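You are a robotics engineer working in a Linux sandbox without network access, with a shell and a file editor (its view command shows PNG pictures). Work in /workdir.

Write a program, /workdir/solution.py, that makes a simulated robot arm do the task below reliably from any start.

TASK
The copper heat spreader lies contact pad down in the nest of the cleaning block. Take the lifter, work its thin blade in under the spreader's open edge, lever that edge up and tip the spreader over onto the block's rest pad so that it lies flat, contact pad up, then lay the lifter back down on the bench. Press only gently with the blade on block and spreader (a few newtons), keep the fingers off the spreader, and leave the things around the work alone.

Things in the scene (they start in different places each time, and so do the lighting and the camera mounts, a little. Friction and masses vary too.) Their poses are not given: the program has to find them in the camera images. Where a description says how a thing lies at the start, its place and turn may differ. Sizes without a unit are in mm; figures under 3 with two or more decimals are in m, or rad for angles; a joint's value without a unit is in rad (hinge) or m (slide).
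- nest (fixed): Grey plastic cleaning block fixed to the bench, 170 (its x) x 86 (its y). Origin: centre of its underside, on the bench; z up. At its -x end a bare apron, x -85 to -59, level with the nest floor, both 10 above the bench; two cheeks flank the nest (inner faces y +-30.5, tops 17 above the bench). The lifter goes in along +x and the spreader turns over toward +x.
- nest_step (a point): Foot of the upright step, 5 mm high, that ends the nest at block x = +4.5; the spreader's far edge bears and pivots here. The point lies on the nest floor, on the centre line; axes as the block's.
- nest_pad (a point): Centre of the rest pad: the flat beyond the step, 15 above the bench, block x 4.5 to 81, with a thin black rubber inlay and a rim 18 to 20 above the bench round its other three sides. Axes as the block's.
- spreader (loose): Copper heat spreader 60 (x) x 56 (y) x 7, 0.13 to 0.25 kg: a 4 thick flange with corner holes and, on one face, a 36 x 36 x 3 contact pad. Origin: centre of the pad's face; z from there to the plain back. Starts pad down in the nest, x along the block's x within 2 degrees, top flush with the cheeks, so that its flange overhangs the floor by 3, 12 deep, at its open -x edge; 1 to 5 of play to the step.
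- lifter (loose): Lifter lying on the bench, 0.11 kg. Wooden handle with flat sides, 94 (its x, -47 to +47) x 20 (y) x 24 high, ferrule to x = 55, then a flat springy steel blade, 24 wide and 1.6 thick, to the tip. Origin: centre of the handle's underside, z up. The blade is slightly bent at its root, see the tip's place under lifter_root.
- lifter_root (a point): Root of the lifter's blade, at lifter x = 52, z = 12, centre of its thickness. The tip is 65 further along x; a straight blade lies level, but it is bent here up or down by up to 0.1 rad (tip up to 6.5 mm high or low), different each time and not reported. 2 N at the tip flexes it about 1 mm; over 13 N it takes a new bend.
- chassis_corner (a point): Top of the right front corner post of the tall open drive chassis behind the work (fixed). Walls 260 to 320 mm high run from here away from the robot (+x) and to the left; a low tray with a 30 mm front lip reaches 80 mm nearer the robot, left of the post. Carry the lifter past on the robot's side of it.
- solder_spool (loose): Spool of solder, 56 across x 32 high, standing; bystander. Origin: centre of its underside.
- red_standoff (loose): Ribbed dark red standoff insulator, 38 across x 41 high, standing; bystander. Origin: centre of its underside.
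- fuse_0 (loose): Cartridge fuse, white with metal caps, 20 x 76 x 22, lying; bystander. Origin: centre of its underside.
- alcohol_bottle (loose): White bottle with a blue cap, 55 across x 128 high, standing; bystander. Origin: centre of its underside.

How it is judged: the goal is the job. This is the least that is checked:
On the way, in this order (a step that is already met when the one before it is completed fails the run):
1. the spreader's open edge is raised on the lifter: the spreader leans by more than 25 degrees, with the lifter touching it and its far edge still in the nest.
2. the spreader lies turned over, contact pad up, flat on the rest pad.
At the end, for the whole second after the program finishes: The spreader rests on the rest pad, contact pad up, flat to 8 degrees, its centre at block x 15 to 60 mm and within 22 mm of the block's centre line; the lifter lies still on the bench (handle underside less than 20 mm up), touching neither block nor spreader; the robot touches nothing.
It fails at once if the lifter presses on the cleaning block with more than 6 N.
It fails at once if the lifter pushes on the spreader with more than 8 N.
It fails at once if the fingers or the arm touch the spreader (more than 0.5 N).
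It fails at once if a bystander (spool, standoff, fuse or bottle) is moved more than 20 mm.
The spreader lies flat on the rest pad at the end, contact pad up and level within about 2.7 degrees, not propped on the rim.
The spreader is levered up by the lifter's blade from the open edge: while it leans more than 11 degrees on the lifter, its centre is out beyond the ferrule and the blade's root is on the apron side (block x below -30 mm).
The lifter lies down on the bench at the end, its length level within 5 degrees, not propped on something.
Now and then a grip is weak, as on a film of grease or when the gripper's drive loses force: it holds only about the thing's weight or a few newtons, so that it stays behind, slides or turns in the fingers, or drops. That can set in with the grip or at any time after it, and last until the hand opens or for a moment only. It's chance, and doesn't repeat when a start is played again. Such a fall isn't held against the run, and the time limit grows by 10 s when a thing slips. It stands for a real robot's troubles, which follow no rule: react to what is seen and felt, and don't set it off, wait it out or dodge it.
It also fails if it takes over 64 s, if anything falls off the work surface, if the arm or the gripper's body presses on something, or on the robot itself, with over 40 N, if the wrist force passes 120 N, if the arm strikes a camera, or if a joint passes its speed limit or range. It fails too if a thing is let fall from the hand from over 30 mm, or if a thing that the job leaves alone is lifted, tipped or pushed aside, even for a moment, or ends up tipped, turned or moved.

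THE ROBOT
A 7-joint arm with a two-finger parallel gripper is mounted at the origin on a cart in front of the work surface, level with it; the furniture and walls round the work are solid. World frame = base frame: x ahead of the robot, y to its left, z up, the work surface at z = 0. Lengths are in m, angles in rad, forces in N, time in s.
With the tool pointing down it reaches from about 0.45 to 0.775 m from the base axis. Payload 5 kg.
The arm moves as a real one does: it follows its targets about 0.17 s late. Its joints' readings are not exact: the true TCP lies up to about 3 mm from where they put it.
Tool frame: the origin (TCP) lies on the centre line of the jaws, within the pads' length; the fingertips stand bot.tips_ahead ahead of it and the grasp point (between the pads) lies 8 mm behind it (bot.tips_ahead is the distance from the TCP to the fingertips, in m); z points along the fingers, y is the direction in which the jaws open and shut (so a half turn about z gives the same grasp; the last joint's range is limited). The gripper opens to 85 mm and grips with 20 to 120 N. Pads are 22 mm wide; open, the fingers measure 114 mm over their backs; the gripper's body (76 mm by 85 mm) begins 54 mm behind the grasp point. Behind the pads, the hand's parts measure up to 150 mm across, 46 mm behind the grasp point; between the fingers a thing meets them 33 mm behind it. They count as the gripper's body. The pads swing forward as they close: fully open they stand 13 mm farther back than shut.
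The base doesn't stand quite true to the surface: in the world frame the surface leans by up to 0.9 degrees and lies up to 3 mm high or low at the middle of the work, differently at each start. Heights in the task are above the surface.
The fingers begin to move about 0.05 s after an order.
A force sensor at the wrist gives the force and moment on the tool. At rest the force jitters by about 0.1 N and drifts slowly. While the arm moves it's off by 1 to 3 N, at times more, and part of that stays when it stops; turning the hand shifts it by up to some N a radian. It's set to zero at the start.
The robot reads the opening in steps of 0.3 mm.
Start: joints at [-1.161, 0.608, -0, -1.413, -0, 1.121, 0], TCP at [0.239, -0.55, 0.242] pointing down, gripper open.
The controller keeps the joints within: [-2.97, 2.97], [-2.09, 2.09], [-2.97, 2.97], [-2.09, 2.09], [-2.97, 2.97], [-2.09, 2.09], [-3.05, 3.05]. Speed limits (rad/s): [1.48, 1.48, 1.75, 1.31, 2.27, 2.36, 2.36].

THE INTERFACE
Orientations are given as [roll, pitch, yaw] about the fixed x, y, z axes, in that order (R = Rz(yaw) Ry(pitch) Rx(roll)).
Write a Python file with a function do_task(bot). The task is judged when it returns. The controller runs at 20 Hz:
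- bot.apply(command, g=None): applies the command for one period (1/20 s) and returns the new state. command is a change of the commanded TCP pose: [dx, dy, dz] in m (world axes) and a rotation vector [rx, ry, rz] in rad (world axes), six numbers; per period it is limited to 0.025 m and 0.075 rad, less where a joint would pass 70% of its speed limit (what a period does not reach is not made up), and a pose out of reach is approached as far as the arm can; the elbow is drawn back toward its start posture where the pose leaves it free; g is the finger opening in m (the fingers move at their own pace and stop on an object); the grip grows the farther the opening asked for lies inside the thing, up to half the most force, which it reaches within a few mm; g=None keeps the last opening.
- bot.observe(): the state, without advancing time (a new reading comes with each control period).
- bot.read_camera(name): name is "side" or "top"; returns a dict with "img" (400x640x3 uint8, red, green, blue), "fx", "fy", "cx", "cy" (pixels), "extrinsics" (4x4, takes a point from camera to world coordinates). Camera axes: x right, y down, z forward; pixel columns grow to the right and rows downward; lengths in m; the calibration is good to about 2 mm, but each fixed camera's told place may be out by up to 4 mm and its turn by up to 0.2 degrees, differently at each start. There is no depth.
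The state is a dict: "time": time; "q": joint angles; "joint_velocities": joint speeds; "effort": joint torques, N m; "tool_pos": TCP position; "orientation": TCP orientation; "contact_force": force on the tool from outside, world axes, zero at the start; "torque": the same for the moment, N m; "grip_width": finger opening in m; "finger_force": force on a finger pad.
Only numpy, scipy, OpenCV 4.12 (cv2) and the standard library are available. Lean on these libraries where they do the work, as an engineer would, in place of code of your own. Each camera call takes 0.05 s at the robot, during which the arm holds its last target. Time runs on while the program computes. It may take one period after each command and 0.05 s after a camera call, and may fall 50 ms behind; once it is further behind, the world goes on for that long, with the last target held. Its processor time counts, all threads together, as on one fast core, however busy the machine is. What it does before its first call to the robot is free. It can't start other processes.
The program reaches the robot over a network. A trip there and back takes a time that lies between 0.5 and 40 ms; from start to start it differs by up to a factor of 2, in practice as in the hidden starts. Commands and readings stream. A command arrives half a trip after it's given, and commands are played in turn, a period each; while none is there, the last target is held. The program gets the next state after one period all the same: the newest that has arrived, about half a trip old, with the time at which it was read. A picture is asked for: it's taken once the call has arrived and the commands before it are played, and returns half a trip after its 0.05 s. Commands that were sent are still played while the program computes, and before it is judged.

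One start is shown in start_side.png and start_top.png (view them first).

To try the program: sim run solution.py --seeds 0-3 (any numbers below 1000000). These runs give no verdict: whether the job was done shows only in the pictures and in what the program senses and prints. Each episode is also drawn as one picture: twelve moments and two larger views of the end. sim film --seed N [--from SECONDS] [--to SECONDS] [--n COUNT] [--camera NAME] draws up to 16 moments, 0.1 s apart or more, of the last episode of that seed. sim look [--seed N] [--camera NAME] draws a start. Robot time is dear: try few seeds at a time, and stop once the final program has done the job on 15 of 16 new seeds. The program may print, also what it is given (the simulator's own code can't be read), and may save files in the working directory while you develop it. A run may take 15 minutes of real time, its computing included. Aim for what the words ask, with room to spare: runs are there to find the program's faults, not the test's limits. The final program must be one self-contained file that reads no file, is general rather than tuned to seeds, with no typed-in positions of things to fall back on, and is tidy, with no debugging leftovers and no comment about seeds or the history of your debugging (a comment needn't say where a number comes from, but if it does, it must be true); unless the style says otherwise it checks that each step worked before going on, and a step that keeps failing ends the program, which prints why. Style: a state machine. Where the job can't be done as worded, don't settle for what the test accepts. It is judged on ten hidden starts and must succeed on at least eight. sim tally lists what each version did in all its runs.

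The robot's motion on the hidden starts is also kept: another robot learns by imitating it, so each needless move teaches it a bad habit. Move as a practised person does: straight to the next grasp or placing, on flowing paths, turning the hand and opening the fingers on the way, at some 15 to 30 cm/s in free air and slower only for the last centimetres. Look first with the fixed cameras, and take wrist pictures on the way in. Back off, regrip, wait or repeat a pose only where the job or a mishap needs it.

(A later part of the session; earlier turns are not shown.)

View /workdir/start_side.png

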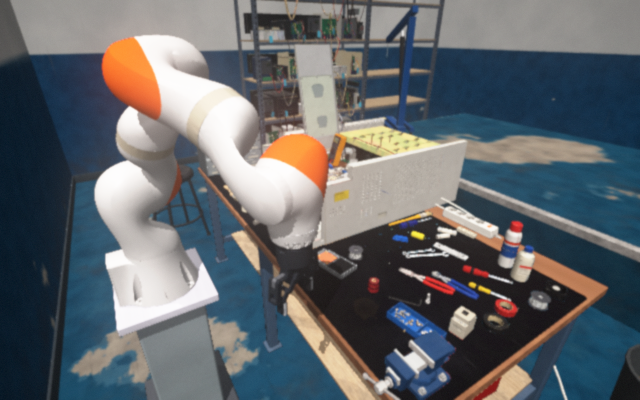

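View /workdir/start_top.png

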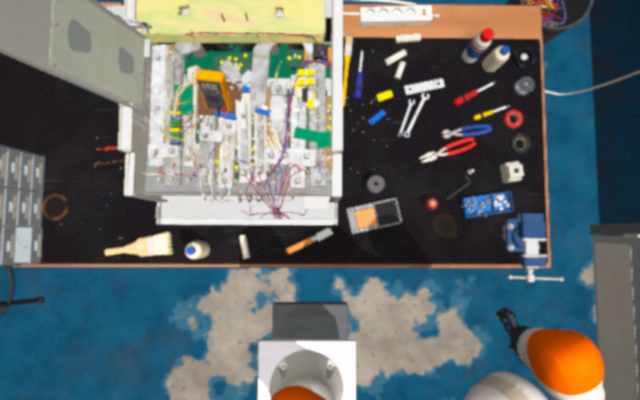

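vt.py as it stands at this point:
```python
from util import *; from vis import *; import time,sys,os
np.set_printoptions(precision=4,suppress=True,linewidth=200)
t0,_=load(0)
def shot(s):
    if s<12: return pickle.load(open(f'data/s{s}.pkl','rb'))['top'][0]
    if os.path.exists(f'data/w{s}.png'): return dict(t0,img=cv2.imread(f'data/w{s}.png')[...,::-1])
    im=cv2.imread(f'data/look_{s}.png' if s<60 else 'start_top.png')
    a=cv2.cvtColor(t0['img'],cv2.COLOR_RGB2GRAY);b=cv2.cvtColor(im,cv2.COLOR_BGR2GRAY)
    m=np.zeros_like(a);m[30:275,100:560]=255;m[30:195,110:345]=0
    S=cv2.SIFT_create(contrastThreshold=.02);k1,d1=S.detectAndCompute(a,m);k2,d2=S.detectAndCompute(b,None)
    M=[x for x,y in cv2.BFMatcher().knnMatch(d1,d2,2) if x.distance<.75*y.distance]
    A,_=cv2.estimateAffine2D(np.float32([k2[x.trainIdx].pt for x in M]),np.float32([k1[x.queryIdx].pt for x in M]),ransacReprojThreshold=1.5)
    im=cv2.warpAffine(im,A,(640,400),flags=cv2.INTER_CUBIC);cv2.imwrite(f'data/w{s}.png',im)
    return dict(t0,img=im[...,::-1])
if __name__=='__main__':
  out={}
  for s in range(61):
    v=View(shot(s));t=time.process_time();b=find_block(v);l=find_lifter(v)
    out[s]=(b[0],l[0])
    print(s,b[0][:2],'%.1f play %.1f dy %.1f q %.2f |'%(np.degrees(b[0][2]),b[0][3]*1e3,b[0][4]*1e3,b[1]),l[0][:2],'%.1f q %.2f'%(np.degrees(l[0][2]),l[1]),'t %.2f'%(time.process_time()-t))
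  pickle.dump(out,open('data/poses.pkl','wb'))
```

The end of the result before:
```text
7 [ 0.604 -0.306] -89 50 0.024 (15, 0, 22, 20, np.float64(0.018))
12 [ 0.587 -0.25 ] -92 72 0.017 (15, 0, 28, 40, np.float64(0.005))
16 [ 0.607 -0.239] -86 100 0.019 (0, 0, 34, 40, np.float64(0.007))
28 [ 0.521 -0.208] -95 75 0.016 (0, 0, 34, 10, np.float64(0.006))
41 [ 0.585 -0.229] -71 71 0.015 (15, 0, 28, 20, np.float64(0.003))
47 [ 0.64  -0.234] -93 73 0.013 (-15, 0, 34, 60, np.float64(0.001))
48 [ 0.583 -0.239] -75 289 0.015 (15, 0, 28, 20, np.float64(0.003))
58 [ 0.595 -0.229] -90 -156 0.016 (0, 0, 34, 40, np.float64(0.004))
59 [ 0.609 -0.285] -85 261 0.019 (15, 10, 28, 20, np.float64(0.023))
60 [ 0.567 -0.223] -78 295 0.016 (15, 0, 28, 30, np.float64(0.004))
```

```bash
cd /workdir; cat > solution.py <<'E'
"""Turn the heat spreader over onto the rest pad with the lifter.

A state machine (class Job) runs
    look -> reach -> grip -> carry -> aim -> touch -> insert -> lever -> lay_down -> finish.
After a mishap, such as a slipping grip, it goes through withdraw / lay_down / step_aside
back to look and takes the lifter afresh.

A hand pose is a 6-vector: TCP position, yaw, and a tilt (rotation vector about world x, y).
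"""
import itertools
from dataclasses import dataclass

import cv2
import numpy as np
from scipy.ndimage import distance_transform_edt, map_coordinates
from scipy.optimize import least_squares
from scipy.spatial.transform import Rotation
from scipy.special import ndtr

MM = 1e-3
PERIOD = 0.05
UP = np.array([0.0, 0.0, 1.0])

# Block frame.
FLOOR_Z = 10 * MM
OPEN_EDGE_X = -55.5 * MM        # the spreader's open edge when it bears on the step
PIVOT_X = 2 * MM                # mean place of the spreader's foot while it turns

# Lifter frame.
TIP_X, BLADE_Z, BLADE_HALF_WIDTH = 117 * MM, 12 * MM, 12 * MM
GRIP_Z = 18 * MM                # TCP above the handle's underside

OPENING = 48 * MM
CARRY_Z = 62 * MM               # TCP height that takes the lifter over the tray's lip
HOVER = 17 * MM                 # tip above the apron before it feels for it
TIP_DOUBT = 15 * MM             # how far bend and bench height can put the tip off in z
RUN_UP = 11 * MM                # the tip lands this far before the open edge
DEPTH = 8 * MM                  # and goes this far under it
LEVER_RADIUS = 54 * MM          # middle of the flange's overhang
LEVER_END = np.radians(105)     # the spreader topples at about 97 degrees
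FAST = 0.28
MAX_GRIPS = 4


class Failure(Exception):
    """The job cannot go on."""


# ---------------------------------------------------------------- geometry

def wrap(angle):
    return (angle + np.pi) % (2 * np.pi) - np.pi


def unit(heading):
    return np.array([np.cos(heading), np.sin(heading), 0.0])


def frames(poses):
    """Rotation matrices of hand poses, with z pointing up the hand."""
    poses = np.asarray(poses, float)
    tilt = Rotation.from_rotvec(poses[..., [4, 5, 5]] * [1, 1, 0])
    return (tilt * Rotation.from_rotvec(poses[..., 3:4] * UP)).as_matrix()


def shifted(pose, offset):
    return pose + np.r_[offset, 0, 0, 0]


def at_height(pose, z):
    return np.r_[pose[:2], z, pose[3:]]


def rectangle(x0, x1, half_width, z):
    """Corners of a level rectangle given in mm."""
    return MM * np.array([[x, y, z] for x in (x0, x1) for y in (-half_width, half_width)])


@dataclass
class Place:
    """Position and heading of a thing on the bench."""
    x: float
    y: float
    heading: float

    def world(self, points):
        return np.asarray(points) @ self.axes().T + [self.x, self.y, 0]

    def local(self, points):
        return (np.asarray(points) - [self.x, self.y, 0]) @ self.axes()

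    def axes(self):
        return np.column_stack([unit(self.heading), unit(self.heading + np.pi / 2), UP])


# ---------------------------------------------------------------- vision

CELL = 2 * MM
GRID_X, GRID_Y = np.arange(0.33, 0.85, CELL), np.arange(-0.65, 0.5, CELL)   # the arm's reach
BLUR = 0.95                     # of the cameras, in pixels


def bench_grid(z):
    x, y = np.meshgrid(GRID_X, GRID_Y, indexing="ij")
    return np.stack([x, y, np.full_like(x, z)], -1)


def is_orange(rgb):
    r, g, b = np.moveaxis(rgb, -1, 0)
    return (r - b > 0.3 * r + 12) & (g - b > 0.12 * (r - b)) & (r > g)


class View:
    """A picture with its calibration."""

    def __init__(self, shot):
        self.img = shot["img"].astype(np.float32)
        extrinsics = np.asarray(shot["extrinsics"])
        self.axes, self.eye = extrinsics[:3, :3], extrinsics[:3, 3]
        self.focal = np.array([shot["fx"], shot["fy"]])
        self.centre = np.array([shot["cx"], shot["cy"]])

    def project(self, points):
        p = (points - self.eye) @ self.axes
        return p[..., :2] / p[..., 2:] * self.focal + self.centre

    def sample(self, points):
        """Colours seen at world points (a list or a grid of them)."""
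        uv = self.project(points if points.ndim == 3 else points[None]).astype(np.float32)
        return cv2.remap(self.img, uv[..., 0], uv[..., 1], cv2.INTER_LINEAR).reshape(points.shape)

    def cover(self, points, pixels):
        """Share of each pixel that the blurred convex hull of the points covers."""
        uv = self.project(points)
        ring = uv[cv2.convexHull(uv.astype(np.float32), returnPoints=False).ravel()]
        edge = np.roll(ring, -1, 0) - ring
        inward = edge[:, ::-1] * [-1, 1] / np.linalg.norm(edge, axis=1, keepdims=True)
        return ndtr((pixels @ inward.T - (ring * inward).sum(1)) / BLUR).prod(1)

    def fit(self, shapes, guess, region, channels=np.eye(3)):
        """Fit shapes(params), evenly coloured and painted in order, to the picture in a region.

        Returns the parameters and the share of the picture's variance that they explain.
        """
        mask = np.zeros(self.img.shape[:2], np.uint8)
        cv2.fillConvexPoly(mask, cv2.convexHull(np.round(self.project(region)).astype(np.int32)), 1)
        rows, columns = np.nonzero(mask)
        pixels, seen = np.column_stack([columns, rows]), self.img[rows, columns] @ channels

        def residual(params):
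            layers = np.ones((len(pixels), 1))
            for shape in shapes(params):
                cover = self.cover(shape, pixels)[:, None]
                layers = np.hstack([layers * (1 - cover), cover])
            return (layers @ np.linalg.lstsq(layers, seen, rcond=None)[0] - seen).ravel()

        result = least_squares(residual, guess, loss="soft_l1", f_scale=15, ftol=1e-4, max_nfev=20)
        return result.x, 1 - np.var(result.fun) / (seen.var(0).mean() + 1)


def orange_patches(view, z):
    """Place, length and width (mm) of every patch coloured like copper or wood."""
    grid = bench_grid(z)
    disc = cv2.getStructuringElement(cv2.MORPH_ELLIPSE, (7, 7))
    mask = cv2.morphologyEx(is_orange(view.sample(grid)).astype(np.uint8), cv2.MORPH_OPEN, disc)
    count, labels = cv2.connectedComponents(mask)
    for label in range(1, count):
        points = grid[labels == label][:, :2]
        variance, axes = np.linalg.eigh(np.cov(points.T))
        width, length = np.sqrt(12 * variance) / MM
        yield Place(*points.mean(0), np.arctan2(axes[1, 1], axes[0, 1])), length, width


def best_fit(fits, least_quality, name):
    params, quality = max(fits, key=lambda fit: fit[1], default=(None, 0))
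    if quality < least_quality:
        raise Failure(f"the {name} is not to be seen")
    return params


def find_block(view):
    """The block's place and the play between step and spreader, which must lie in the nest."""
    body = np.vstack([rectangle(-85, 85, 43, 0), rectangle(-85, 85, 43, 10), rectangle(-59, 85, 43, 18)])
    inlay, copper = rectangle(7, 81, 39, 16), rectangle(-55.5, 4.5, 28, 17)
    grey = MM * np.array([[x, y, 18] for x in range(40, 110, 10) for y in (-41, 41)]
                         + [[x, y, 10] for x in (-48, -40) for y in (-25, 0, 25)])

    def shapes(params):
        return [Place(*params[:3]).world(s) for s in (body, inlay, copper + [-params[3], params[4], 0])]

    def contrast(place):
        return view.sample(place.world(grey)).mean() - view.sample(place.world(rectangle(50, 95, 25, 15))).mean()

    fits = []
    for patch, length, width in orange_patches(view, 17 * MM):
        if width > 45 and length < 78:
            turned = max((Place(patch.x, patch.y, h) for h in np.radians(range(-180, 180, 4))), key=contrast)
            x, y, _ = turned.world([28.5 * MM, 0, 0])
            region = turned.world(rectangle(-67, 124, 54, 12))
            fits.append(view.fit(shapes, [x, y, turned.heading, 3 * MM, 0], region))
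    params = best_fit(fits, 0.7, "block with the spreader in its nest")
    return Place(*params[:3]), float(np.clip(params[3], 1.5 * MM, 4.5 * MM))


def find_lifter(view):
    """The lifter's place: a wooden bar with steel at its front end."""
    handle = np.vstack([rectangle(-47, 47, 10, 3), rectangle(-47, 47, 10, 22)])
    neck, behind = rectangle(52, 62, 3, 15), rectangle(-64, -56, 3, 15)
    blade = rectangle(70, 105, 5, 12)

    def shapes(params):
        return [Place(*params).world(s) for s in (rectangle(45, 75, 8, 18), handle)]

    def steel(place):
        blue = [np.median(view.sample(place.world(part))[:, 2]) for part in (neck, blade, behind)]
        return blue[0] + 0.3 * blue[1] - blue[2]

    fits = []
    for patch, length, width in orange_patches(view, 20 * MM):
        if 70 < length < 115 and 14 < width < 34:
            place = max(patch, Place(patch.x, patch.y, patch.heading + np.pi), key=steel)
            fits.append(view.fit(shapes, [place.x, place.y, place.heading], place.world(rectangle(-55, 58, 17, 18))))
    return Place(*best_fit(fits, 0.6, "lifter"))


def find_tray_corner(view, block):
    """Right front corner (x, y) of the tray of the chassis, the largest pale thing on the bench."""
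    grid = bench_grid(20 * MM)
    beside_block = (np.abs(block.local(grid)[..., :2]) > [91 * MM, 49 * MM]).any(-1)
    pale = ((view.sample(grid).mean(-1) > 105) & beside_block).astype(np.uint8)
    pale = cv2.morphologyEx(pale, cv2.MORPH_CLOSE, np.ones((3, 3), np.uint8))
    pale = cv2.morphologyEx(pale, cv2.MORPH_OPEN, np.ones((19, 19), np.uint8))
    count, labels, stats, _ = cv2.connectedComponentsWithStats(pale)
    if count < 2:
        raise Failure("the chassis is not to be seen")
    chassis = labels == 1 + np.argmax(stats[1:, cv2.CC_STAT_AREA])
    front = int(np.percentile(chassis.argmax(0)[chassis.any(0)], 25))
    right = int(np.median(chassis[front + 3:front + 25].argmax(1)))
    return np.array([GRID_X[front], GRID_Y[right]]) - CELL / 2


def free_bench_map(view, block, lifter):
    """Distance from each cell to the nearest thing but the lifter, or to the bench's edge."""
    grid = bench_grid(10 * MM)
    rgb = cv2.blur(view.sample(grid), (3, 3))
    mat = np.median(view.sample(lifter.world(rectangle(-40, 20, 25, 0))))
    bare = (rgb.max(-1) < mat + 45) & (np.ptp(rgb, axis=-1) < 30)
    bare |= (np.abs(lifter.local(grid)[..., :2] - [35 * MM, 0]) < [92 * MM, 22 * MM]).all(-1)
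    bare &= (np.abs(block.local(grid)[..., :2]) > [90 * MM, 48 * MM]).any(-1)
    return distance_transform_edt(np.pad(bare, 1))[1:-1, 1:-1] * CELL


def handle_shift(view, to_world, grip_x):
    """How far (world x, y) the held handle is seen from where it should be; None if unseen.

    Only its butt end shows behind the hand.
    """
    end = MM * np.array([[-47, y, z] for y in (-10, 10) for z in (2, 22)])
    top = rectangle(-47, 47, 10, 22)

    def shapes(params):
        return [to_world(s) + [*params, 0] for s in (np.vstack([end, top]), top)]

    region = to_world(np.vstack([rectangle(-64, grip_x / MM - 16, 25, z) for z in (2, 22)]))
    shift, quality = view.fit(shapes, [0.0, 0.0], region, channels=np.array([[1.0], [0.0], [-1.0]]))
    return np.r_[shift, 0] if quality > 0.6 else None


def copper_share(view, block, centre_x, z):
    """How much of a 30 mm square on the block's centre line looks like copper."""
    points = [[centre_x + x, y, z] for x, y in itertools.product(np.linspace(-15, 15, 5) * MM, repeat=2)]
    return is_orange(view.sample(block.world(points))).mean()


def spreader_on_pad(view, block):
    return copper_share(view, block, 35 * MM, 20 * MM) > 0.7


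def spreader_in_nest(view, block):
    return copper_share(view, block, -30 * MM, 17 * MM) > 0.7


# ---------------------------------------------------------------- planning

# Spheres (x, y, z, radius) round the hand and wrist, from the TCP, and round the lifter.
HAND = MM * np.array([(0, side * y, z, r) for side in (-1, 1) for y, z, r in [(15, 0, 11), (24, 25, 15), (44, 55, 22)]]
                     + [(0, 0, z, r) for z, r in [(85, 46), (115, 44), (145, 44), (175, 52), (205, 55), (250, 68), (288, 85)]])
LIFTER = MM * np.array([(x, 0, 12, 13) for x in range(-40, 41, 20)] + [(x, y, 12, 2) for x in (70, 95, 117) for y in (-12, 12)])
SHOULDER = np.array([0, 0, 0.36])
UPPER_ARM, FOREARM, WRIST_TO_TCP = 0.42, 0.40, 0.288
WALL_MARGIN = 15 * MM


@dataclass
class Hold:
    """How the lifter is held, and how it is set against the block."""
    grip_x: float               # where along the handle
    slope: float                # of the blade's plane, down toward the step
    skew: float                 # turn of the lifter within that plane, to keep clear of the chassis
    facing: int = 1             # -1 when the hand's x points to the butt

    def in_hand(self, points):
        return (np.asarray(points) - [self.grip_x, 0, GRIP_Z]) * [self.facing, self.facing, 1]

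    def to_world(self, pose, points):
        return pose[:3] + self.in_hand(points) @ frames(pose).T

    def tip(self):
        """The point of the blade that goes in first: a corner when the lifter is skewed."""
        return np.array([TIP_X, -BLADE_HALF_WIDTH * np.sign(self.skew), BLADE_Z])

    def spheres(self):
        return np.column_stack([self.in_hand(LIFTER[:, :3]), LIFTER[:, 3]])

    def level_pose(self, lifter, yaw):
        return np.r_[lifter.world([self.grip_x, 0, GRIP_Z]), yaw, 0, 0]

    def work_pose(self, block, yaw, x, z):
        """Hand pose that puts the tip at (x, 0, z) of the block."""
        pose = np.r_[0, 0, 0, yaw, self.slope * block.axes()[:2, 1]]
        return shifted(pose, block.world([x, 0, z]) - self.to_world(pose, self.tip()))


def last_joint(poses):
    """Angle of joint 7 along a path of hand poses, with the elbow up."""
    axes = frames(poses)
    span = poses[:, :3] + WRIST_TO_TCP * axes[:, :, 2] - SHOULDER
    length = np.linalg.norm(span, axis=1, keepdims=True)
    along = span / length
    across = UP - along * along[:, 2:]
    across /= np.linalg.norm(across, axis=1, keepdims=True)
    foot = (length ** 2 + UPPER_ARM ** 2 - FOREARM ** 2) / (2 * length)
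    forearm = span - foot * along - np.sqrt(np.maximum(UPPER_ARM ** 2 - foot ** 2, 0)) * across
    return np.unwrap(np.arctan2((forearm * axes[:, :, 1]).sum(1), (forearm * axes[:, :, 0]).sum(1)))


def timed_path(start, legs, blend=0.45):
    """Poses, one a period, through legs of (pose, speed), with ends and corners rounded."""
    poses = np.array([start] + [pose for pose, _ in legs])
    steps = np.diff(poses, axis=0)
    swing = np.diff(np.arctan2(poses[:, 1], poses[:, 0]))
    durations = np.max([np.linalg.norm(steps[:, :3], axis=1) / [speed for _, speed in legs],
                        np.abs(steps[:, 3]) / 1.35,
                        (np.abs(steps[:, 3] - swing) + 2 * np.linalg.norm(steps[:, 4:], axis=1)) / 1.4], axis=0)
    times = np.r_[0, np.cumsum(durations + 1e-6)]
    window = np.hanning(round(blend / PERIOD) + 2)[1:-1]
    clock = PERIOD * np.arange(2 - len(window), np.ceil(times[-1] / PERIOD) + len(window))
    return np.column_stack([np.convolve(np.interp(clock, times, c), window / window.sum(), "valid") for c in poses.T])


def round_base(start, end):
    """Legs from one pose to another that swing round the robot's base."""
    radius = np.linspace(np.hypot(*start[:2]), np.hypot(*end[:2]), 9)
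    bearing = np.linspace(np.arctan2(start[1], start[0]), np.arctan2(end[1], end[0]), 9)
    poses = np.linspace(start, end, 9)
    poses[:, 0], poses[:, 1] = radius * np.cos(bearing), radius * np.sin(bearing)
    return [(pose, FAST) for pose in poses[1:]]


class Scene:
    """The fixed things, and the choice of grips and paths among them."""

    def __init__(self, view):
        self.block, self.play = find_block(view)
        self.tray = find_tray_corner(view, self.block)
        self.post = self.tray + [78 * MM, -3 * MM]

    def gaps(self, poses, spheres):
        """Least distances of spheres moved with the hand to the walls, the tray and the block."""
        poses = np.atleast_2d(poses)
        centres = poses[:, None, :3] + spheres[:, :3] @ frames(poses).transpose(0, 2, 1)
        outside = ((centres - [*self.post, 0.28]) * [-1, -1, 1],
                   (centres - [*self.tray, 30 * MM]) * [-1, -1, 1],
                   np.abs(self.block.local(centres)) - [85 * MM, 43 * MM, 20 * MM])
        return [(np.linalg.norm(np.maximum(o, 0), axis=-1) + np.minimum(o.max(-1), 0) - spheres[:, 3]).min()
                for o in outside]

    def crowding(self, poses, spheres):
        """Cost of coming near the chassis or the inner end of the arm's reach."""
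        poses = np.atleast_2d(poses)
        wall, tray, _ = self.gaps(poses, spheres)
        reach = np.linalg.norm(poses[:, :3] + WRIST_TO_TCP * frames(poses)[:, :, 2] - SHOULDER, axis=1).min()
        return (max(WALL_MARGIN - wall, 0) + 0.3 * max(3 * MM - tray, 0) + max(0.42 - reach, 0)) / MM

    def work_poses(self, hold, yaw):
        return np.array([hold.work_pose(self.block, yaw, x * MM, z * MM) for x, z in ((-72, 10), (-72, 30), (-30, 55))])

    def pick_up_cost(self, hold, lifter):
        pose = hold.level_pose(lifter, lifter.heading)
        wall, _, block = self.gaps(pose, HAND)
        if wall < 0 or block < 0:
            return np.inf
        return ((hold.grip_x - 15 * MM) / (20 * MM)) ** 2 + 0.3 * self.crowding(pose, HAND) + max(8 - block / MM, 0)

    def choose_hold(self, lifter, to_lever):
        """The plainest hold with room for the hand: at the lifter's balance point, square to the block."""
        grips = {x: self.pick_up_cost(Hold(x, 0, 0), lifter) for x in MM * np.array([15, 0, -15])}
        if not np.isfinite(min(grips.values())):
            raise Failure("there is no room for the hand at the lifter")
        if not to_lever:
            return Hold(min(grips, key=grips.get), 0, 0)
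        options = sorted((grips[x] + ((slope - 22) / 8) ** 2 + (skew / 20) ** 2, x, slope, skew)
                         for x in grips for slope in (22, 28, 34) for skew in (0, 20, 30, 40, 50))
        best, least = None, np.inf
        for cost, x, slope, skew in options:
            if cost >= least:
                break
            hold = Hold(x, np.radians(slope), np.radians(skew))
            poses = self.work_poses(hold, self.block.heading + hold.skew)
            spheres = np.vstack([HAND, hold.spheres()])
            cost += self.crowding(poses, spheres)
            if cost < least and self.gaps(poses, spheres)[0] > -5 * MM:
                best, least = hold, cost
        if best is None:
            raise Failure("the chassis leaves no room to bring the blade to the spreader")
        return best

    def choose_yaws(self, hold, lifter, now, to_lever):
        """Hand yaws at the grip and at the block that need the least turning within joint 7's range."""
        turn = wrap(self.block.heading + hold.skew - lifter.heading) if to_lever else 0.0
        options = []
        for half_turns, whole_turns in itertools.product(range(-2, 3), (-1, 0, 1)):
            hold.facing = 1 - 2 * (half_turns % 2)
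            grip = hold.level_pose(lifter, wrap(lifter.heading) + half_turns * np.pi)
            work_yaw = grip[3] + turn + 2 * np.pi * whole_turns
            path = np.linspace(now, grip, 12)
            if to_lever:
                path = np.vstack([path, np.linspace(grip, self.work_poses(hold, work_yaw)[0], 12)])
            excess = max(np.abs(last_joint(path)).max() - 2.75, 0)
            cost = 100 * excess + 0.3 * abs(grip[3] - now[3]) + abs(work_yaw - grip[3])
            options.append((cost, hold.facing, grip[3], work_yaw))
        _, hold.facing, grip_yaw, work_yaw = min(options)
        return grip_yaw, work_yaw

    def way_out(self, hold, lifter, pose, height):
        """Legs that lift the lifter, first drawing back a blade that lies under the lip or in the nest."""
        blade = rectangle(60, 117, 12, 12)

        def caught(back):
            corners = lifter.world(blade - [back, 0, 0])
            in_nest = np.abs(self.block.local(corners)[:, :2] - [-28 * MM, 0]) < [36 * MM, 33 * MM]
            return (corners[:, :2] > self.tray).all(1).any() or in_nest.all(1).any()

        back = 0.0
        while caught(back) and back < 70 * MM and np.hypot(*lifter.world([hold.grip_x - back, 0, 0])[:2]) > 0.425:
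            back += 3 * MM
        drawn = shifted(pose, -back * unit(lifter.heading) + 3 * MM * UP)
        legs = [(shifted(pose, 2 * MM * UP), 0.03), (drawn, 0.12)] if back else []
        return legs + [(at_height(drawn, height), 0.15)]

    def way_across(self, hold, start, end):
        """Legs from one raised pose to another, bowed toward the robot as far as the chassis demands."""
        spheres = np.vstack([HAND, hold.spheres()])
        options = []
        for bow, share, turned, tilted in itertools.product((0, 0.02, 0.04, 0.06), (0.3, 0.7), (0.0, 1.0), (0.0, 0.5, 1.0)):
            via = start + (end - start) * [share, share, share, 0, 0, 0]
            via[3] += (end[3] - start[3]) * max(share + 0.1, turned)
            via[4:] += (end[4:] - start[4:]) * tilted
            via[0] -= bow
            options.append([(via, FAST), (end, FAST)])

        def cost(legs):
            path = timed_path(start, legs, blend=0.2)
            return PERIOD * len(path) + 0.3 * self.crowding(path[::3], spheres)

        direct = [(end, FAST)]
        if self.crowding(np.linspace(start, end, 20), spheres) <= self.crowding([start, end], spheres):
            return direct
        return min([direct] + options, key=cost)

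    def resting_pose(self, hold, free, now):
        """The nearest hand pose that lays the lifter on bare bench, with room to open the fingers."""
        room = MM * np.array([(x, 0, 0, 28) for x in range(-45, 120, 16)] + [(hold.grip_x / MM, y, 0, 20) for y in (-25, 25)])
        offsets = np.arange(-0.3, 0.3, 0.01)
        poses = np.array(np.meshgrid(now[0] + offsets[10:-10], now[1] + offsets, GRIP_Z,
                                     now[3] + np.radians([0, -20, 20, -40, 40]), 0, 0)).reshape(6, -1).T
        points = poses[:, None, :3] + hold.in_hand(room[:, :3]) @ frames(poses).transpose(0, 2, 1)
        cells = (points[..., :2] - [GRID_X[0], GRID_Y[0]]) / CELL
        poses = poses[(map_coordinates(free, np.moveaxis(cells, -1, 0), order=0) > room[:, 3]).all(1)]
        effort = np.linalg.norm((poses - now)[:, :4] * [1, 1, 0, 0.15], axis=1)
        effort += 2 * np.maximum((poses - now)[:, :3] @ unit(self.block.heading), 0)
        for pose in poses[np.argsort(effort)]:
            if self.crowding(pose, HAND) == 0 and abs(np.arctan2(pose[1], pose[0]) - pose[3]) < 2.8:
                return pose
        raise Failure("there is no bare bench to lay the lifter on")


# ---------------------------------------------------------------- the arm

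class Arm:
    """Streams hand poses to the robot and keeps its recent force readings."""

    def __init__(self, bot):
        self.bot = bot
        self.state = bot.observe()
        self.forces = [np.array(self.state["contact_force"])]
        self.target = np.r_[0, 0, 0, self.state["orientation"][2], 0, 0]
        self.target = self.pose()

    def pose(self):
        """The hand's pose as the joints give it."""
        axes = Rotation.from_euler("xyz", self.state["orientation"]).as_matrix() * [1, -1, -1]
        tilt = Rotation.align_vectors([axes[:, 2]], [UP])[0]
        yaw = (tilt.inv() * Rotation.from_matrix(axes)).as_rotvec()[2]
        return np.r_[self.state["tool_pos"], self.target[3] + wrap(yaw - self.target[3]), tilt.as_rotvec()[:2]]

    def force(self, count=1):
        return np.mean(self.forces[-count:], axis=0)

    def look(self, camera):
        return View(self.bot.read_camera(camera))

    def step(self, pose, opening=None):
        turn = Rotation.from_matrix(frames(pose) @ frames(self.target).T).as_rotvec()
        self.state = self.bot.apply(np.r_[pose[:3] - self.target[:3], turn], opening)
        self.target = np.array(pose)
        self.forces.append(np.array(self.state["contact_force"]))

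    def wait(self, periods, opening=None):
        for _ in range(periods):
            self.step(self.target, opening)

    def follow(self, path, stop=lambda: False, opening=None):
        """Follow a path; if stop() becomes true, halt where the hand is and return False."""
        for pose in path:
            self.step(pose, opening)
            if stop():
                self.halt()
                return False
        return True

    def glide(self, legs, stop=lambda: False, opening=None, blend=0.45):
        return self.follow(timed_path(self.target, legs, blend), stop, opening)

    def halt(self):
        """Take back the lead that the target has over the hand."""
        here = self.pose()
        lead = self.target - here
        steps = max(np.linalg.norm(lead[:3]) / (8 * MM), np.linalg.norm(lead[3:]) / 0.04, 1)
        for pose in np.linspace(self.target, here, int(np.ceil(steps)) + 1)[1:]:
            self.step(pose)

    def settle(self):
        """Let the hand arrive, and make up any part of the way that the controller cut short."""
        for _ in range(10):
            before = self.pose()
            if np.abs((before - self.target) * [1, 1, 1, 0.2, 0.2, 0.2]).max() < 0.6 * MM:
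                return
            self.wait(1)
        goal, self.target = self.target, self.pose()
        self.glide([(goal, 0.05)])
        self.wait(5)

    def holding(self):
        return 15 * MM < self.state["grip_width"] < 27 * MM

    def firm(self):
        return self.holding() and self.state["finger_force"] > 20


# ---------------------------------------------------------------- the job

class Job:
    """Each state is a method that returns the next state, or None at the end."""

    def __init__(self, bot):
        self.arm = Arm(bot)
        self.scene = self.free = self.lifter = self.hold = None
        self.grip_yaw = self.work_yaw = 0.0
        self.tip_error = np.zeros(3)    # true tip less modelled tip, world axes
        self.unloaded = np.zeros(3)     # force reading with the blade in the air
        self.turned_over = False
        self.askew = False              # the lifter may have turned in the fingers
        self.grips = 0

    def run(self):
        state = self.look
        while state is not None:
            state = state()

    def mishap(self, why, next_state):
        print(f"{self.arm.state['time']:.1f} s: {why}")
        self.askew = True
        return next_state

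    def tip_pose(self, x, z):
        return shifted(self.hold.work_pose(self.scene.block, self.work_yaw, x, z), -self.tip_error)

    def open_edge(self):
        return OPEN_EDGE_X - self.scene.play

    def load(self, count=1):
        return self.arm.force(count) - self.unloaded

    def look(self):
        """Find everything in the top picture and plan the grip."""
        view = self.arm.look("top")
        if self.scene is not None:
            self.turned_over = spreader_on_pad(view, self.scene.block)
            if not self.turned_over and not spreader_in_nest(view, self.scene.block):
                raise Failure("the spreader lies neither in the nest nor on the rest pad")
        if self.scene is None:
            self.scene = Scene(view)
        elif not self.turned_over:
            self.scene.block, self.scene.play = find_block(view)
        self.lifter = find_lifter(view)
        if self.free is None:
            self.free = free_bench_map(view, self.scene.block, self.lifter)
        if self.turned_over and self.lies_clear():
            return self.finish
        if self.grips == MAX_GRIPS:
            raise Failure(f"the job is not done after {MAX_GRIPS} grips on the lifter")
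        self.hold = self.scene.choose_hold(self.lifter, not self.turned_over)
        self.grip_yaw, self.work_yaw = self.scene.choose_yaws(self.hold, self.lifter, self.arm.target, not self.turned_over)
        return self.reach

    def lies_clear(self):
        points = self.lifter.world(LIFTER[:, :3])
        cells = (points[:, :2] - [GRID_X[0], GRID_Y[0]]) / CELL
        return (map_coordinates(self.free, cells.T, order=0) > LIFTER[:, 3] + 2 * MM).all()

    def reach(self):
        """Swing to the lifter and come down astride its handle."""
        arm = self.arm
        self.grips += 1
        pose = self.hold.level_pose(self.lifter, self.grip_yaw)
        legs = round_base(arm.target, at_height(pose, 75 * MM)) + [(shifted(pose, 8 * MM * UP), 0.12), (pose, 0.025)]

        def bumped():
            return arm.state["tool_pos"][2] < 50 * MM and arm.force()[2] > 8

        if not arm.glide(legs, bumped, OPENING):
            if arm.target[2] > GRIP_Z + 6 * MM:
                return self.mishap("a finger came down on something", self.step_aside)
            arm.glide([(shifted(arm.target, 3 * MM * UP), 0.03)], blend=0.15)
        return self.grip

    def grip(self):
        arm = self.arm
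        self.askew = False
        for _ in range(20):
            arm.wait(1, opening=0.0)
            if arm.holding() and arm.state["finger_force"] > 45:
                return self.lift_clear if self.turned_over else self.carry
        return self.mishap("the fingers did not close firmly on the handle", self.step_aside)

    def lift_clear(self):
        """Take up a lifter that only needs laying down properly."""
        self.arm.glide(self.scene.way_out(self.hold, self.lifter, self.arm.target, CARRY_Z))
        return self.lay_down

    def carry(self):
        """Bring the blade over the apron, sloping down toward the spreader."""
        arm = self.arm
        self.tip_error = np.zeros(3)
        hover = self.tip_pose(self.open_edge() - RUN_UP, FLOOR_Z + HOVER)
        legs = self.scene.way_out(self.hold, self.lifter, arm.target, CARRY_Z)
        legs += self.scene.way_across(self.hold, legs[-1][0], shifted(hover, 15 * MM * UP)) + [(hover, 0.05)]
        if not arm.glide(legs, lambda: not arm.firm()):
            return self.mishap("the grip gave way while carrying", self.lay_down)
        arm.settle()
        return self.aim

    def aim(self):
        """See handle and block in one picture, which cancels the camera's and the arm's errors."""
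        view, pose = self.arm.look("top"), self.arm.pose()
        shift = handle_shift(view, lambda points: self.hold.to_world(pose, points), self.hold.grip_x)
        print("DBG shift", None if shift is None else (shift @ self.scene.block.axes() / MM).round(1), self.hold, self.scene.play, self.arm.state["time"])
        if shift is None or np.linalg.norm(shift) > 22 * MM:
            return self.mishap("the handle is not where it was gripped", self.lay_down)
        self.tip_error = shift
        return self.touch

    def touch(self):
        """Feel for the apron and leave the tip resting lightly on it."""
        arm = self.arm
        x = self.open_edge() - RUN_UP
        self.unloaded = arm.force(2)
        legs = [(self.tip_pose(x, FLOOR_Z + HOVER - 5 * MM), 0.02)]
        bottom = (self.tip_pose(x, FLOOR_Z - TIP_DOUBT), 0.01)
        first = len(arm.forces) - 2

        def pressed():
            self.unloaded = np.median(arm.forces[first:max(len(arm.forces) - 4, first + 2)][-12:], axis=0)
            return not arm.firm() or (self.load()[2] > 1.2 and self.load(2)[2] > 0.9)

        while True:
            if arm.glide(legs + [bottom], pressed, blend=0.25) or not arm.firm():
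                return self.mishap("the blade did not meet the apron firmly", self.withdraw)
            arm.wait(5)
            if self.load(3)[2] > 0.6:
                break
            legs = []
        give = (self.load(3)[2] - 1.0) / 1400       # eases the tip to 1 N; blade and pads yield 1.4 N/mm
        rise = self.tip_pose(x, FLOOR_Z)[2] - (arm.target[2] + give)
        print("DBG rise", round(rise / MM, 1), self.load(3).round(2), arm.state["time"])
        if rise < -TIP_DOUBT:
            return self.mishap("the blade hangs too low", self.withdraw)
        # Most of the rise is the blade's bend, which on a sloping blade also moves the tip forward.
        self.tip_error += rise * (UP + 0.6 * np.tan(self.hold.slope) * unit(self.scene.block.heading))
        return self.insert

    def overloaded(self):
        return not self.arm.firm() or np.linalg.norm(self.load()) > 4.5

    def insert(self):
        """Slide the tip along the floor and under the flange."""
        arm = self.arm
        inside = self.tip_pose(self.open_edge() + DEPTH, FLOOR_Z)
        legs = [(at_height(arm.target, inside[2]), 0.01), (inside, 0.016)]
        if not arm.glide(legs, self.overloaded, blend=0.25):
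            return self.mishap("the blade did not slide in", self.withdraw)
        return self.lever

    def lever(self):
        """Lead the tip round the spreader's foot until the spreader topples."""
        arm = self.arm
        first_radius = PIVOT_X - self.open_edge() - DEPTH
        legs = []
        for angle in np.linspace(0, LEVER_END, 22)[1:]:
            radius = np.interp(angle, [0, np.pi / 3], [first_radius, LEVER_RADIUS])
            speed = np.interp(angle, np.radians([0, 25, 70, 95]), [0.025, 0.045, 0.045, 0.03])
            legs.append((self.tip_pose(PIVOT_X - radius * np.cos(angle), FLOOR_Z + radius * np.sin(angle)), speed))
        if not arm.glide(legs, self.overloaded, blend=0.25):
            return self.mishap("the grip gave way or the blade jammed while levering", self.withdraw)
        for _ in range(3):
            arm.wait(3)
            if spreader_on_pad(arm.look("side"), self.scene.block):
                self.turned_over = True
                return self.lay_down
        return self.mishap("the spreader did not go over", self.withdraw)

    def withdraw(self):
        """Draw the blade back out of the nest, then raise it."""
        arm = self.arm
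        if not arm.holding():
            return self.step_aside
        outside = self.tip_pose(self.open_edge() - RUN_UP, FLOOR_Z)
        back = at_height(outside, arm.target[2] + 1 * MM)
        arm.glide([(back, 0.05), (shifted(back, 25 * MM * UP), 0.1)], lambda: not arm.holding())
        return self.lay_down

    def lay_down(self):
        """Lay the lifter on the nearest bare bench and let go."""
        arm = self.arm
        if not arm.holding():
            return self.mishap("the lifter is no longer in the hand", self.step_aside)
        rest = self.scene.resting_pose(self.hold, self.free, arm.target)
        height = max(arm.target[2], CARRY_Z) if self.askew else CARRY_Z
        legs = [(at_height(arm.target, height), 0.15)] if arm.target[2] < height else []
        legs += self.scene.way_across(self.hold, legs[-1][0] if legs else arm.target, at_height(rest, height))
        legs += [(shifted(rest, 9 * MM * UP), 0.12), (shifted(rest, -12 * MM * UP), 0.01)]

        def landed():
            return arm.state["tool_pos"][2] < CARRY_Z - 10 * MM and arm.force()[2] - np.median(arm.forces[-12:], axis=0)[2] > 3

        touched = not arm.glide(legs, lambda: landed() or not arm.holding())
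        print("DBG laid", arm.target.round(4), arm.force().round(1), arm.state["time"])
        if not arm.holding() or not touched or arm.target[2] > GRIP_Z + 12 * MM:
            return self.mishap("the lifter did not come down flat", self.step_aside)
        return self.release if self.turned_over and not self.askew else self.step_aside

    def release(self):
        arm = self.arm
        arm.wait(5, OPENING)
        arm.glide([(at_height(arm.target, 80 * MM), 0.15)])
        return self.finish

    def step_aside(self):
        """Let go, and take the arm out of the top camera's view of the work."""
        arm = self.arm
        arm.wait(5, OPENING)
        raised = at_height(arm.target, max(arm.target[2] + 20 * MM, 0.1))
        bearing = -np.pi / 4
        aside = np.r_[0.45 * unit(bearing)[:2], 0.16, np.clip(raised[3], bearing - 2, bearing + 2), 0, 0]
        arm.glide([(raised, 0.15)] + round_base(raised, aside))
        arm.settle()
        return self.look

    def finish(self):
        if not spreader_on_pad(self.arm.look("side"), self.scene.block) and not spreader_on_pad(self.arm.look("top"), self.scene.block):
            raise Failure("the spreader is no longer on the rest pad")
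        print(f"{self.arm.state['time']:.1f} s: the spreader lies on the rest pad and the lifter on the bench")


def do_task(bot):
    try:
        Job(bot).run()
    except Failure as failure:
        print(f"Stopped: {failure}.")
E
cat > off.py <<'E'
import time,pickle,numpy as np
from vt import shot
from solution import *
np.set_printoptions(precision=3,suppress=True,linewidth=220)
O=pickle.load(open('data/poses.pkl','rb'))
now=np.array([.239,-.55,.242,-1.161,0,0])
for s in range(61):
    t=time.process_time();v=View(shot(s));S=Scene(v);l=find_lifter(v);free=free_bench_map(v,S.block,l)
    h=S.choose_hold(l,True);gy,wy=S.choose_yaws(h,l,now,True);t1=time.process_time()
    g=h.level_pose(l,gy);hov=h.work_pose(S.block,wy,-.0695,.027)
    legs=S.way_out(h,l,g,CARRY_Z);n=len(legs);legs+=S.way_across(h,legs[-1][0],shifted(hov,.015*UP))+[(hov,.05)]
    p=timed_path(g,legs);sp=np.vstack([HAND,h.spheres()]);t2=time.process_time()
    e=h.work_pose(S.block,wy,.016,.062);r=S.resting_pose(h,free,e)
    p2=timed_path(e,S.way_across(h,e,at_height(r,CARRY_Z))+[(r,.1)]);t3=time.process_time()
    print(s,'tray',S.tray,'pl %.1f dl %.1f'%(S.play*1e3,np.degrees(wrap(l.heading-O[s][1][2]))),'hold %d %d %d'%(h.grip_x*1e3,round(np.degrees(h.slope)),round(np.degrees(h.skew))),'turn %.1f q7 %.1f %.1f'%(wy-gy,*last_joint(p)[[0,-1]]),'legs',n,len(legs)-n-1,'T %.1f'%(len(p)*.05),np.array(S.gaps(p,sp)),'rest',r[:2],'%.1f'%(r[3]-wy),np.array(S.gaps(p2,sp)),'cpu %.2f %.2f %.2f'%(t1-t,t2-t1,t3-t2))
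E
OMP_NUM_THREADS=1 python3 off.py
```

```text
0 tray [ 0.533 -0.101] pl 2.1 dl -0.1 hold 15 22 0 turn -0.5 q7 1.3 0.8 legs 1 1 T 2.2 [0.042 0.011 0.005] rest [ 0.606 -0.305] 0.0 [0.118 0.136 0.02 ] cpu 0.30 0.00 0.03
1 tray [ 0.527 -0.095] pl 3.7 dl 0.1 hold 15 22 0 turn -0.7 q7 0.7 0.6 legs 3 1 T 2.4 [ 0.025 -0.02   0.005] rest [0.458 0.011] 0.0 [0.043 0.016 0.032] cpu 0.34 0.00 0.02
2 tray [ 0.533 -0.101] pl 2.1 dl -0.3 hold 15 22 0 turn 0.2 q7 2.1 0.8 legs 1 1 T 2.5 [0.032 0.017 0.005] rest [ 0.608 -0.277] 0.0 [0.09  0.108 0.021] cpu 0.31 0.00 0.02
3 tray [ 0.529 -0.105] pl 4.5 dl 0.0 hold 15 22 0 turn -2.6 q7 -1.2 0.6 legs 1 1 T 3.0 [0.041 0.029 0.005] rest [ 0.561 -0.296] 0.0 [0.11  0.124 0.022] cpu 0.27 0.00 0.02
4 tray [ 0.525 -0.099] pl 2.9 dl 0.1 hold 15 22 0 turn 3.1 q7 1.5 -2.3 legs 1 1 T 4.0 [0.05  0.021 0.005] rest [ 0.605 -0.305] 0.0 [0.119 0.138 0.021] cpu 0.26 0.00 0.02
5 tray [ 0.529 -0.101] pl 4.5 dl -0.3 hold 15 22 0 turn 1.4 q7 0.2 -2.5 legs 1 1 T 3.2 [0.07  0.008 0.005] rest [ 0.555 -0.283] 0.0 [0.104 0.114 0.024] cpu 0.29 0.00 0.02
6 tray [ 0.529 -0.103] pl 1.5 dl 0.2 hold 15 22 0 turn -2.1 q7 -0.8 0.8 legs 3 1 T 3.7 [ 0.032 -0.02   0.005] rest [ 0.479 -0.032] 0.0 [0.045 0.014 0.029] cpu 0.19 0.00 0.02
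7 tray [ 0.531 -0.101] pl 3.5 dl 0.2 hold 15 22 20 turn -2.1 q7 -0.8 0.6 legs 3 2 T 3.2 [ 0.011 -0.017  0.005] rest [ 0.511 -0.232] -0.3 [0.078 0.066 0.02 ] cpu 0.21 0.02 0.02
8 tray [ 0.529 -0.101] pl 1.5 dl -0.1 hold 15 22 0 turn 1.3 q7 -0.4 -2.6 legs 1 1 T 2.8 [0.06  0.007 0.005] rest [ 0.476 -0.077] 0.3 [0.048 0.013 0.021] cpu 0.23 0.00 0.02
9 tray [ 0.535 -0.099] pl 2.0 dl 0.0 hold 15 22 0 turn 3.4 q7 1.5 -2.6 legs 1 1 T 4.2 [ 0.022 -0.002  0.005] rest [ 0.54 -0.19] 0.0 [0.033 0.028 0.021] cpu 0.25 0.00 0.02
10 tray [ 0.529 -0.099] pl 2.8 dl -0.0 hold 15 22 0 turn 2.1 q7 0.9 -2.3 legs 1 1 T 3.6 [0.06  0.02  0.005] rest [ 0.587 -0.227] 0.0 [0.044 0.06  0.02 ] cpu 0.20 0.00 0.02
11 tray [ 0.523 -0.101] pl 4.5 dl -0.3 hold 15 22 0 turn 2.0 q7 0.4 -2.4 legs 1 1 T 3.2 [0.06  0.004 0.005] rest [ 0.543 -0.324] 0.0 [0.144 0.156 0.02 ] cpu 0.22 0.00 0.02
12 tray [ 0.533 -0.101] pl 3.2 dl -0.0 hold 15 28 40 turn -2.2 q7 -1.2 0.1 legs 1 2 T 3.1 [0.015 0.021 0.005] rest [ 0.473 -0.182] -0.3 [0.075 0.059 0.025] cpu 0.22 0.02 0.02
13 tray [ 0.533 -0.101] pl 4.5 dl 0.0 hold 15 22 0 turn -1.0 q7 0.7 0.7 legs 3 1 T 2.5 [ 0.046 -0.02   0.005] rest [ 0.565 -0.298] 0.0 [0.116 0.129 0.024] cpu 0.22 0.00 0.02
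14 tray [ 0.531 -0.101] pl 1.9 dl -0.0 hold 15 22 0 turn -0.5 q7 0.8 0.5 legs 3 1 T 2.1 [ 0.044 -0.02   0.005] rest [ 0.513 -0.163] 0.3 [0.031 0.034 0.018] cpu 0.22 0.00 0.02
15 tray [ 0.531 -0.099] pl 2.9 dl 0.1 hold 15 22 0 turn -1.9 q7 0.2 0.9 legs 3 1 T 2.9 [ 0.021 -0.02   0.005] rest [ 0.626 -0.242] 0.0 [0.057 0.075 0.02 ] cpu 0.19 0.00 0.02
16 tray [ 0.533 -0.099] pl 2.1 dl 0.0 hold 15 28 40 turn -2.6 q7 -1.7 0.1 legs 1 2 T 3.4 [ 0.014 -0.001  0.005] rest [ 0.486 -0.186] -0.3 [0.066 0.06  0.025] cpu 0.22 0.02 0.02
17 tray [ 0.533 -0.101] pl 4.5 dl 0.0 hold 15 22 0 turn -0.3 q7 1.3 0.8 legs 3 1 T 2.0 [ 0.015 -0.005  0.005] rest [ 0.479 -0.231] 0.0 [0.1   0.082 0.02 ] cpu 0.20 0.00 0.02
18 tray [ 0.531 -0.101] pl 1.5 dl -0.1 hold 15 22 0 turn 0.6 q7 2.1 0.8 legs 1 1 T 2.1 [0.068 0.039 0.005] rest [ 0.577 -0.199] 0.0 [0.019 0.03  0.025] cpu 0.18 0.00 0.03
19 tray [ 0.533 -0.101] pl 4.4 dl 0.1 hold 15 22 0 turn 2.6 q7 1.3 -2.2 legs 1 1 T 3.7 [0.035 0.01  0.005] rest [ 0.48  -0.047] 0.3 [0.048 0.018 0.027] cpu 0.19 0.00 0.02
20 tray [ 0.533 -0.103] pl 3.8 dl 0.2 hold 15 22 0 turn 0.2 q7 1.6 0.7 legs 1 1 T 1.9 [0.045 0.027 0.005] rest [ 0.456 -0.167] -0.3 [0.084 0.055 0.022] cpu 0.18 0.00 0.02
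21 tray [ 0.533 -0.103] pl 3.5 dl -0.1 hold 15 22 0 turn 2.3 q7 1.2 -2.3 legs 1 1 T 3.7 [0.038 0.017 0.005] rest [ 0.461 -0.248] 0.0 [0.123 0.1   0.022] cpu 0.16 0.00 0.02
22 tray [ 0.533 -0.101] pl 3.4 dl 0.0 hold 15 22 0 turn -2.3 q7 -1.1 0.7 legs 3 2 T 3.2 [ 0.017 -0.008  0.005] rest [ 0.475 -0.234] 0.0 [0.093 0.091 0.022] cpu 0.18 0.02 0.02
23 tray [ 0.531 -0.103] pl 1.9 dl 0.0 hold 15 22 0 turn 0.3 q7 1.8 0.9 legs 1 1 T 1.9 [0.02  0.029 0.005] rest [ 0.5   -0.231] 0.0 [0.083 0.066 0.023] cpu 0.20 0.00 0.02
24 tray [ 0.533 -0.101] pl 3.1 dl 0.1 hold 15 22 0 turn -1.1 q7 0.7 0.6 legs 3 1 T 3.2 [ 0.027 -0.02   0.005] rest [ 0.552 -0.297] 0.0 [0.119 0.129 0.021] cpu 0.28 0.00 0.02
25 tray [ 0.531 -0.101] pl 4.5 dl -0.2 hold 15 22 0 turn 3.2 q7 1.3 -2.5 legs 1 1 T 4.0 [0.076 0.035 0.005] rest [ 0.573 -0.303] 0.0 [0.119 0.134 0.021] cpu 0.17 0.00 0.02
26 tray [ 0.533 -0.101] pl 1.5 dl -0.2 hold 15 22 0 turn 0.8 q7 2.3 0.7 legs 1 1 T 2.5 [0.04  0.027 0.005] rest [ 0.457 -0.133] -0.3 [0.074 0.043 0.02 ] cpu 0.18 0.00 0.02
27 tray [ 0.533 -0.103] pl 2.3 dl -0.1 hold 15 22 0 turn -2.8 q7 -1.3 0.7 legs 1 1 T 3.2 [0.036 0.032 0.005] rest [ 0.585 -0.297] 0.0 [0.109 0.126 0.024] cpu 0.19 0.00 0.03
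28 tray [ 0.531 -0.101] pl 4.5 dl 0.0 hold 15 28 20 turn -2.6 q7 -1.1 0.5 legs 1 2 T 3.4 [0.016 0.015 0.005] rest [ 0.454 -0.086] -0.3 [0.059 0.032 0.021] cpu 0.19 0.02 0.02
29 tray [ 0.533 -0.099] pl 4.5 dl -0.1 hold 15 22 0 turn -0.2 q7 1.3 0.8 legs 1 1 T 1.6 [0.057 0.038 0.005] rest [ 0.479 -0.014] -0.3 [0.049 0.019 0.03 ] cpu 0.21 0.00 0.02
30 tray [ 0.531 -0.101] pl 2.7 dl -0.1 hold 15 22 0 turn 0.4 q7 1.8 0.7 legs 1 1 T 2.1 [0.022 0.029 0.005] rest [ 0.478 -0.235] 0.0 [0.09  0.089 0.021] cpu 0.18 0.00 0.02
31 tray [ 0.531 -0.103] pl 3.2 dl 0.3 hold 15 22 0 turn 2.4 q7 0.8 -2.4 legs 1 1 T 3.6 [0.044 0.017 0.005] rest [ 0.46  -0.234] 0.0 [0.103 0.094 0.023] cpu 0.20 0.00 0.02
32 tray [ 0.533 -0.103] pl 2.3 dl -0.0 hold 15 22 0 turn -0.2 q7 1.3 0.8 legs 3 1 T 2.2 [ 0.024 -0.013  0.005] rest [ 0.597 -0.215] 0.0 [0.028 0.044 0.023] cpu 0.20 0.00 0.03
33 tray [ 0.533 -0.095] pl 3.3 dl 0.2 hold 15 22 0 turn 3.2 q7 1.7 -2.3 legs 1 1 T 4.1 [0.051 0.023 0.005] rest [ 0.609 -0.196] 0.0 [0.017 0.033 0.025] cpu 0.17 0.00 0.02
34 tray [ 0.533 -0.101] pl 2.6 dl 0.1 hold 15 22 0 turn -0.3 q7 1.1 0.7 legs 3 1 T 2.1 [ 0.027 -0.02   0.005] rest [0.464 0.004] -0.3 [0.064 0.028 0.026] cpu 0.18 0.00 0.02
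35 tray [ 0.533 -0.101] pl 4.5 dl 0.3 hold 15 22 0 turn -1.8 q7 -0.5 0.5 legs 3 1 T 3.1 [ 0.032 -0.02   0.005] rest [ 0.55  -0.202] 0.0 [0.034 0.038 0.02 ] cpu 0.15 0.00 0.02
36 tray [ 0.531 -0.099] pl 2.1 dl 0.1 hold 15 22 0 turn -2.6 q7 -1.0 0.8 legs 1 1 T 3.2 [0.031 0.013 0.005] rest [ 0.463 -0.032] 0.0 [0.064 0.027 0.03 ] cpu 0.15 0.00 0.02
37 tray [ 0.533 -0.101] pl 3.7 dl 0.2 hold 15 22 0 turn 3.3 q7 1.2 -2.5 legs 1 1 T 4.0 [0.033 0.021 0.005] rest [ 0.472 -0.235] 0.0 [0.096 0.094 0.023] cpu 0.15 0.00 0.02
38 tray [ 0.533 -0.099] pl 1.5 dl 0.1 hold 15 22 0 turn 3.1 q7 1.2 -2.6 legs 1 1 T 4.0 [0.042 0.012 0.005] rest [ 0.563 -0.276] 0.0 [0.097 0.11  0.02 ] cpu 0.23 0.00 0.02
39 tray [ 0.535 -0.099] pl 2.2 dl -0.2 hold 15 22 0 turn 0.4 q7 2.2 0.8 legs 1 1 T 2.2 [0.06  0.037 0.005] rest [ 0.594 -0.202] 0.0 [0.02  0.035 0.025] cpu 0.17 0.00 0.02
40 tray [ 0.533 -0.099] pl 2.3 dl 0.0 hold 15 22 0 turn 2.6 q7 1.1 -2.3 legs 1 1 T 3.6 [0.071 0.026 0.005] rest [ 0.576 -0.199] 0.0 [0.022 0.032 0.025] cpu 0.17 0.00 0.02
41 tray [ 0.531 -0.101] pl 1.5 dl -0.0 hold 15 28 20 turn -2.1 q7 -1.2 0.3 legs 3 2 T 3.2 [ 0.02  -0.004  0.005] rest [ 0.47  -0.191] -0.3 [0.048 0.067 0.022] cpu 0.18 0.02 0.03
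42 tray [ 0.531 -0.101] pl 4.5 dl 0.1 hold 15 22 0 turn -0.7 q7 0.7 0.5 legs 3 1 T 2.8 [ 0.036 -0.02   0.005] rest [ 0.565 -0.292] 0.0 [0.11  0.125 0.019] cpu 0.19 0.00 0.02
43 tray [ 0.533 -0.103] pl 2.3 dl -0.0 hold 15 22 0 turn -2.6 q7 -1.3 0.5 legs 1 1 T 3.1 [0.029 0.    0.005] rest [ 0.539 -0.228] 0.0 [0.059 0.061 0.023] cpu 0.21 0.00 0.02
44 tray [ 0.535 -0.101] pl 4.5 dl -1.0 hold 15 22 0 turn 3.3 q7 1.5 -2.7 legs 1 1 T 4.3 [0.06  0.024 0.005] rest [ 0.528 -0.182] 0.0 [0.034 0.029 0.02 ] cpu 0.19 0.00 0.02
45 tray [ 0.533 -0.101] pl 3.1 dl -0.2 hold 15 22 0 turn 0.6 q7 2.0 0.5 legs 1 1 T 2.5 [0.084 0.047 0.005] rest [ 0.543 -0.272] 0.0 [0.098 0.106 0.022] cpu 0.22 0.00 0.04
46 tray [ 0.533 -0.101] pl 1.5 dl -0.1 hold 15 22 0 turn 0.4 q7 1.7 0.6 legs 1 1 T 2.1 [0.062 0.031 0.005] rest [ 0.58  -0.206] 0.0 [0.025 0.039 0.02 ] cpu 0.29 0.00 0.02
47 tray [ 0.533 -0.097] pl 1.5 dl 0.0 hold -15 34 50 turn -2.0 q7 -1.3 -0.1 legs 1 2 T 3.2 [0.006 0.021 0.005] rest [ 0.5  -0.16] -0.3 [0.044 0.039 0.023] cpu 0.26 0.02 0.02
48 tray [ 0.533 -0.101] pl 2.1 dl -0.0 hold 15 28 20 turn 0.3 q7 1.1 0.3 legs 1 1 T 1.9 [0.025 0.021 0.005] rest [ 0.473 -0.188] -0.3 [0.058 0.067 0.02 ] cpu 0.19 0.00 0.02
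49 tray [ 0.533 -0.099] pl 2.4 dl -0.0 hold 15 22 0 turn 0.3 q7 1.7 0.7 legs 1 1 T 2.1 [0.032 0.013 0.005] rest [ 0.453 -0.246] 0.0 [0.116 0.11  0.021] cpu 0.18 0.00 0.02
50 tray [ 0.533 -0.101] pl 4.3 dl -0.2 hold 15 22 0 turn 0.9 q7 2.4 0.5 legs 1 1 T 2.8 [0.046 0.013 0.005] rest [ 0.579 -0.241] 0.0 [0.058 0.076 0.02 ] cpu 0.20 0.00 0.02
51 tray [ 0.531 -0.103] pl 3.0 dl -0.2 hold 15 22 0 turn 0.1 q7 1.7 0.6 legs 1 1 T 2.2 [0.055 0.023 0.005] rest [ 0.549 -0.342] 0.0 [0.16  0.171 0.024] cpu 0.19 0.00 0.02
52 tray [ 0.533 -0.103] pl 2.7 dl -0.1 hold 15 22 0 turn 2.0 q7 0.6 -2.3 legs 1 1 T 3.2 [0.067 0.014 0.005] rest [ 0.58  -0.201] 0.0 [0.018 0.03  0.022] cpu 0.19 0.00 0.02
53 tray [ 0.533 -0.099] pl 4.5 dl 0.0 hold 15 22 0 turn 0.1 q7 1.5 0.5 legs 1 1 T 2.1 [0.055 0.016 0.005] rest [ 0.534 -0.191] 0.0 [0.036 0.033 0.02 ] cpu 0.19 0.00 0.02
54 tray [ 0.531 -0.101] pl 4.5 dl -0.2 hold 15 22 0 turn 0.3 q7 2.0 0.6 legs 1 1 T 2.3 [0.062 0.04  0.005] rest [ 0.575 -0.208] 0.0 [0.028 0.041 0.023] cpu 0.20 0.00 0.03
55 tray [ 0.531 -0.101] pl 3.1 dl -0.0 hold 15 22 0 turn -1.6 q7 -0.2 0.7 legs 3 1 T 3.1 [ 0.026 -0.02   0.005] rest [ 0.577 -0.204] 0.0 [0.023 0.035 0.025] cpu 0.20 0.00 0.02
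56 tray [ 0.533 -0.103] pl 3.3 dl -0.1 hold 15 22 0 turn -2.6 q7 -1.3 0.5 legs 1 1 T 3.1 [0.055 0.029 0.005] rest [ 0.529 -0.255] 0.0 [0.087 0.088 0.026] cpu 0.22 0.00 0.02
57 tray [ 0.533 -0.099] pl 3.9 dl 0.3 hold 15 22 0 turn -1.9 q7 -0.3 0.6 legs 3 1 T 3.0 [ 0.032 -0.02   0.005] rest [ 0.551 -0.313] 0.0 [0.136 0.147 0.023] cpu 0.20 0.00 0.02
58 tray [ 0.531 -0.105] pl 1.5 dl -0.2 hold 0 28 40 turn 1.8 q7 -0.0 -3.0 legs 1 1 T 3.4 [0.022 0.008 0.005] rest [ 0.48  -0.162] -0.3 [0.049 0.039 0.02 ] cpu 0.21 0.00 0.02
59 tray [ 0.531 -0.103] pl 4.2 dl -0.1 hold 15 28 30 turn 0.8 q7 1.9 0.2 legs 1 2 T 2.6 [0.014 0.021 0.005] rest [ 0.503 -0.225] -0.3 [0.076 0.067 0.026] cpu 0.19 0.02 0.03
60 tray [ 0.533 -0.101] pl 4.0 dl 0.3 hold 15 28 20 turn 0.1 q7 1.2 0.3 legs 1 1 T 1.9 [0.035 0.003 0.005] rest [ 0.459 -0.17 ] -0.3 [0.049 0.057 0.021] cpu 0.19 0.00 0.02
```

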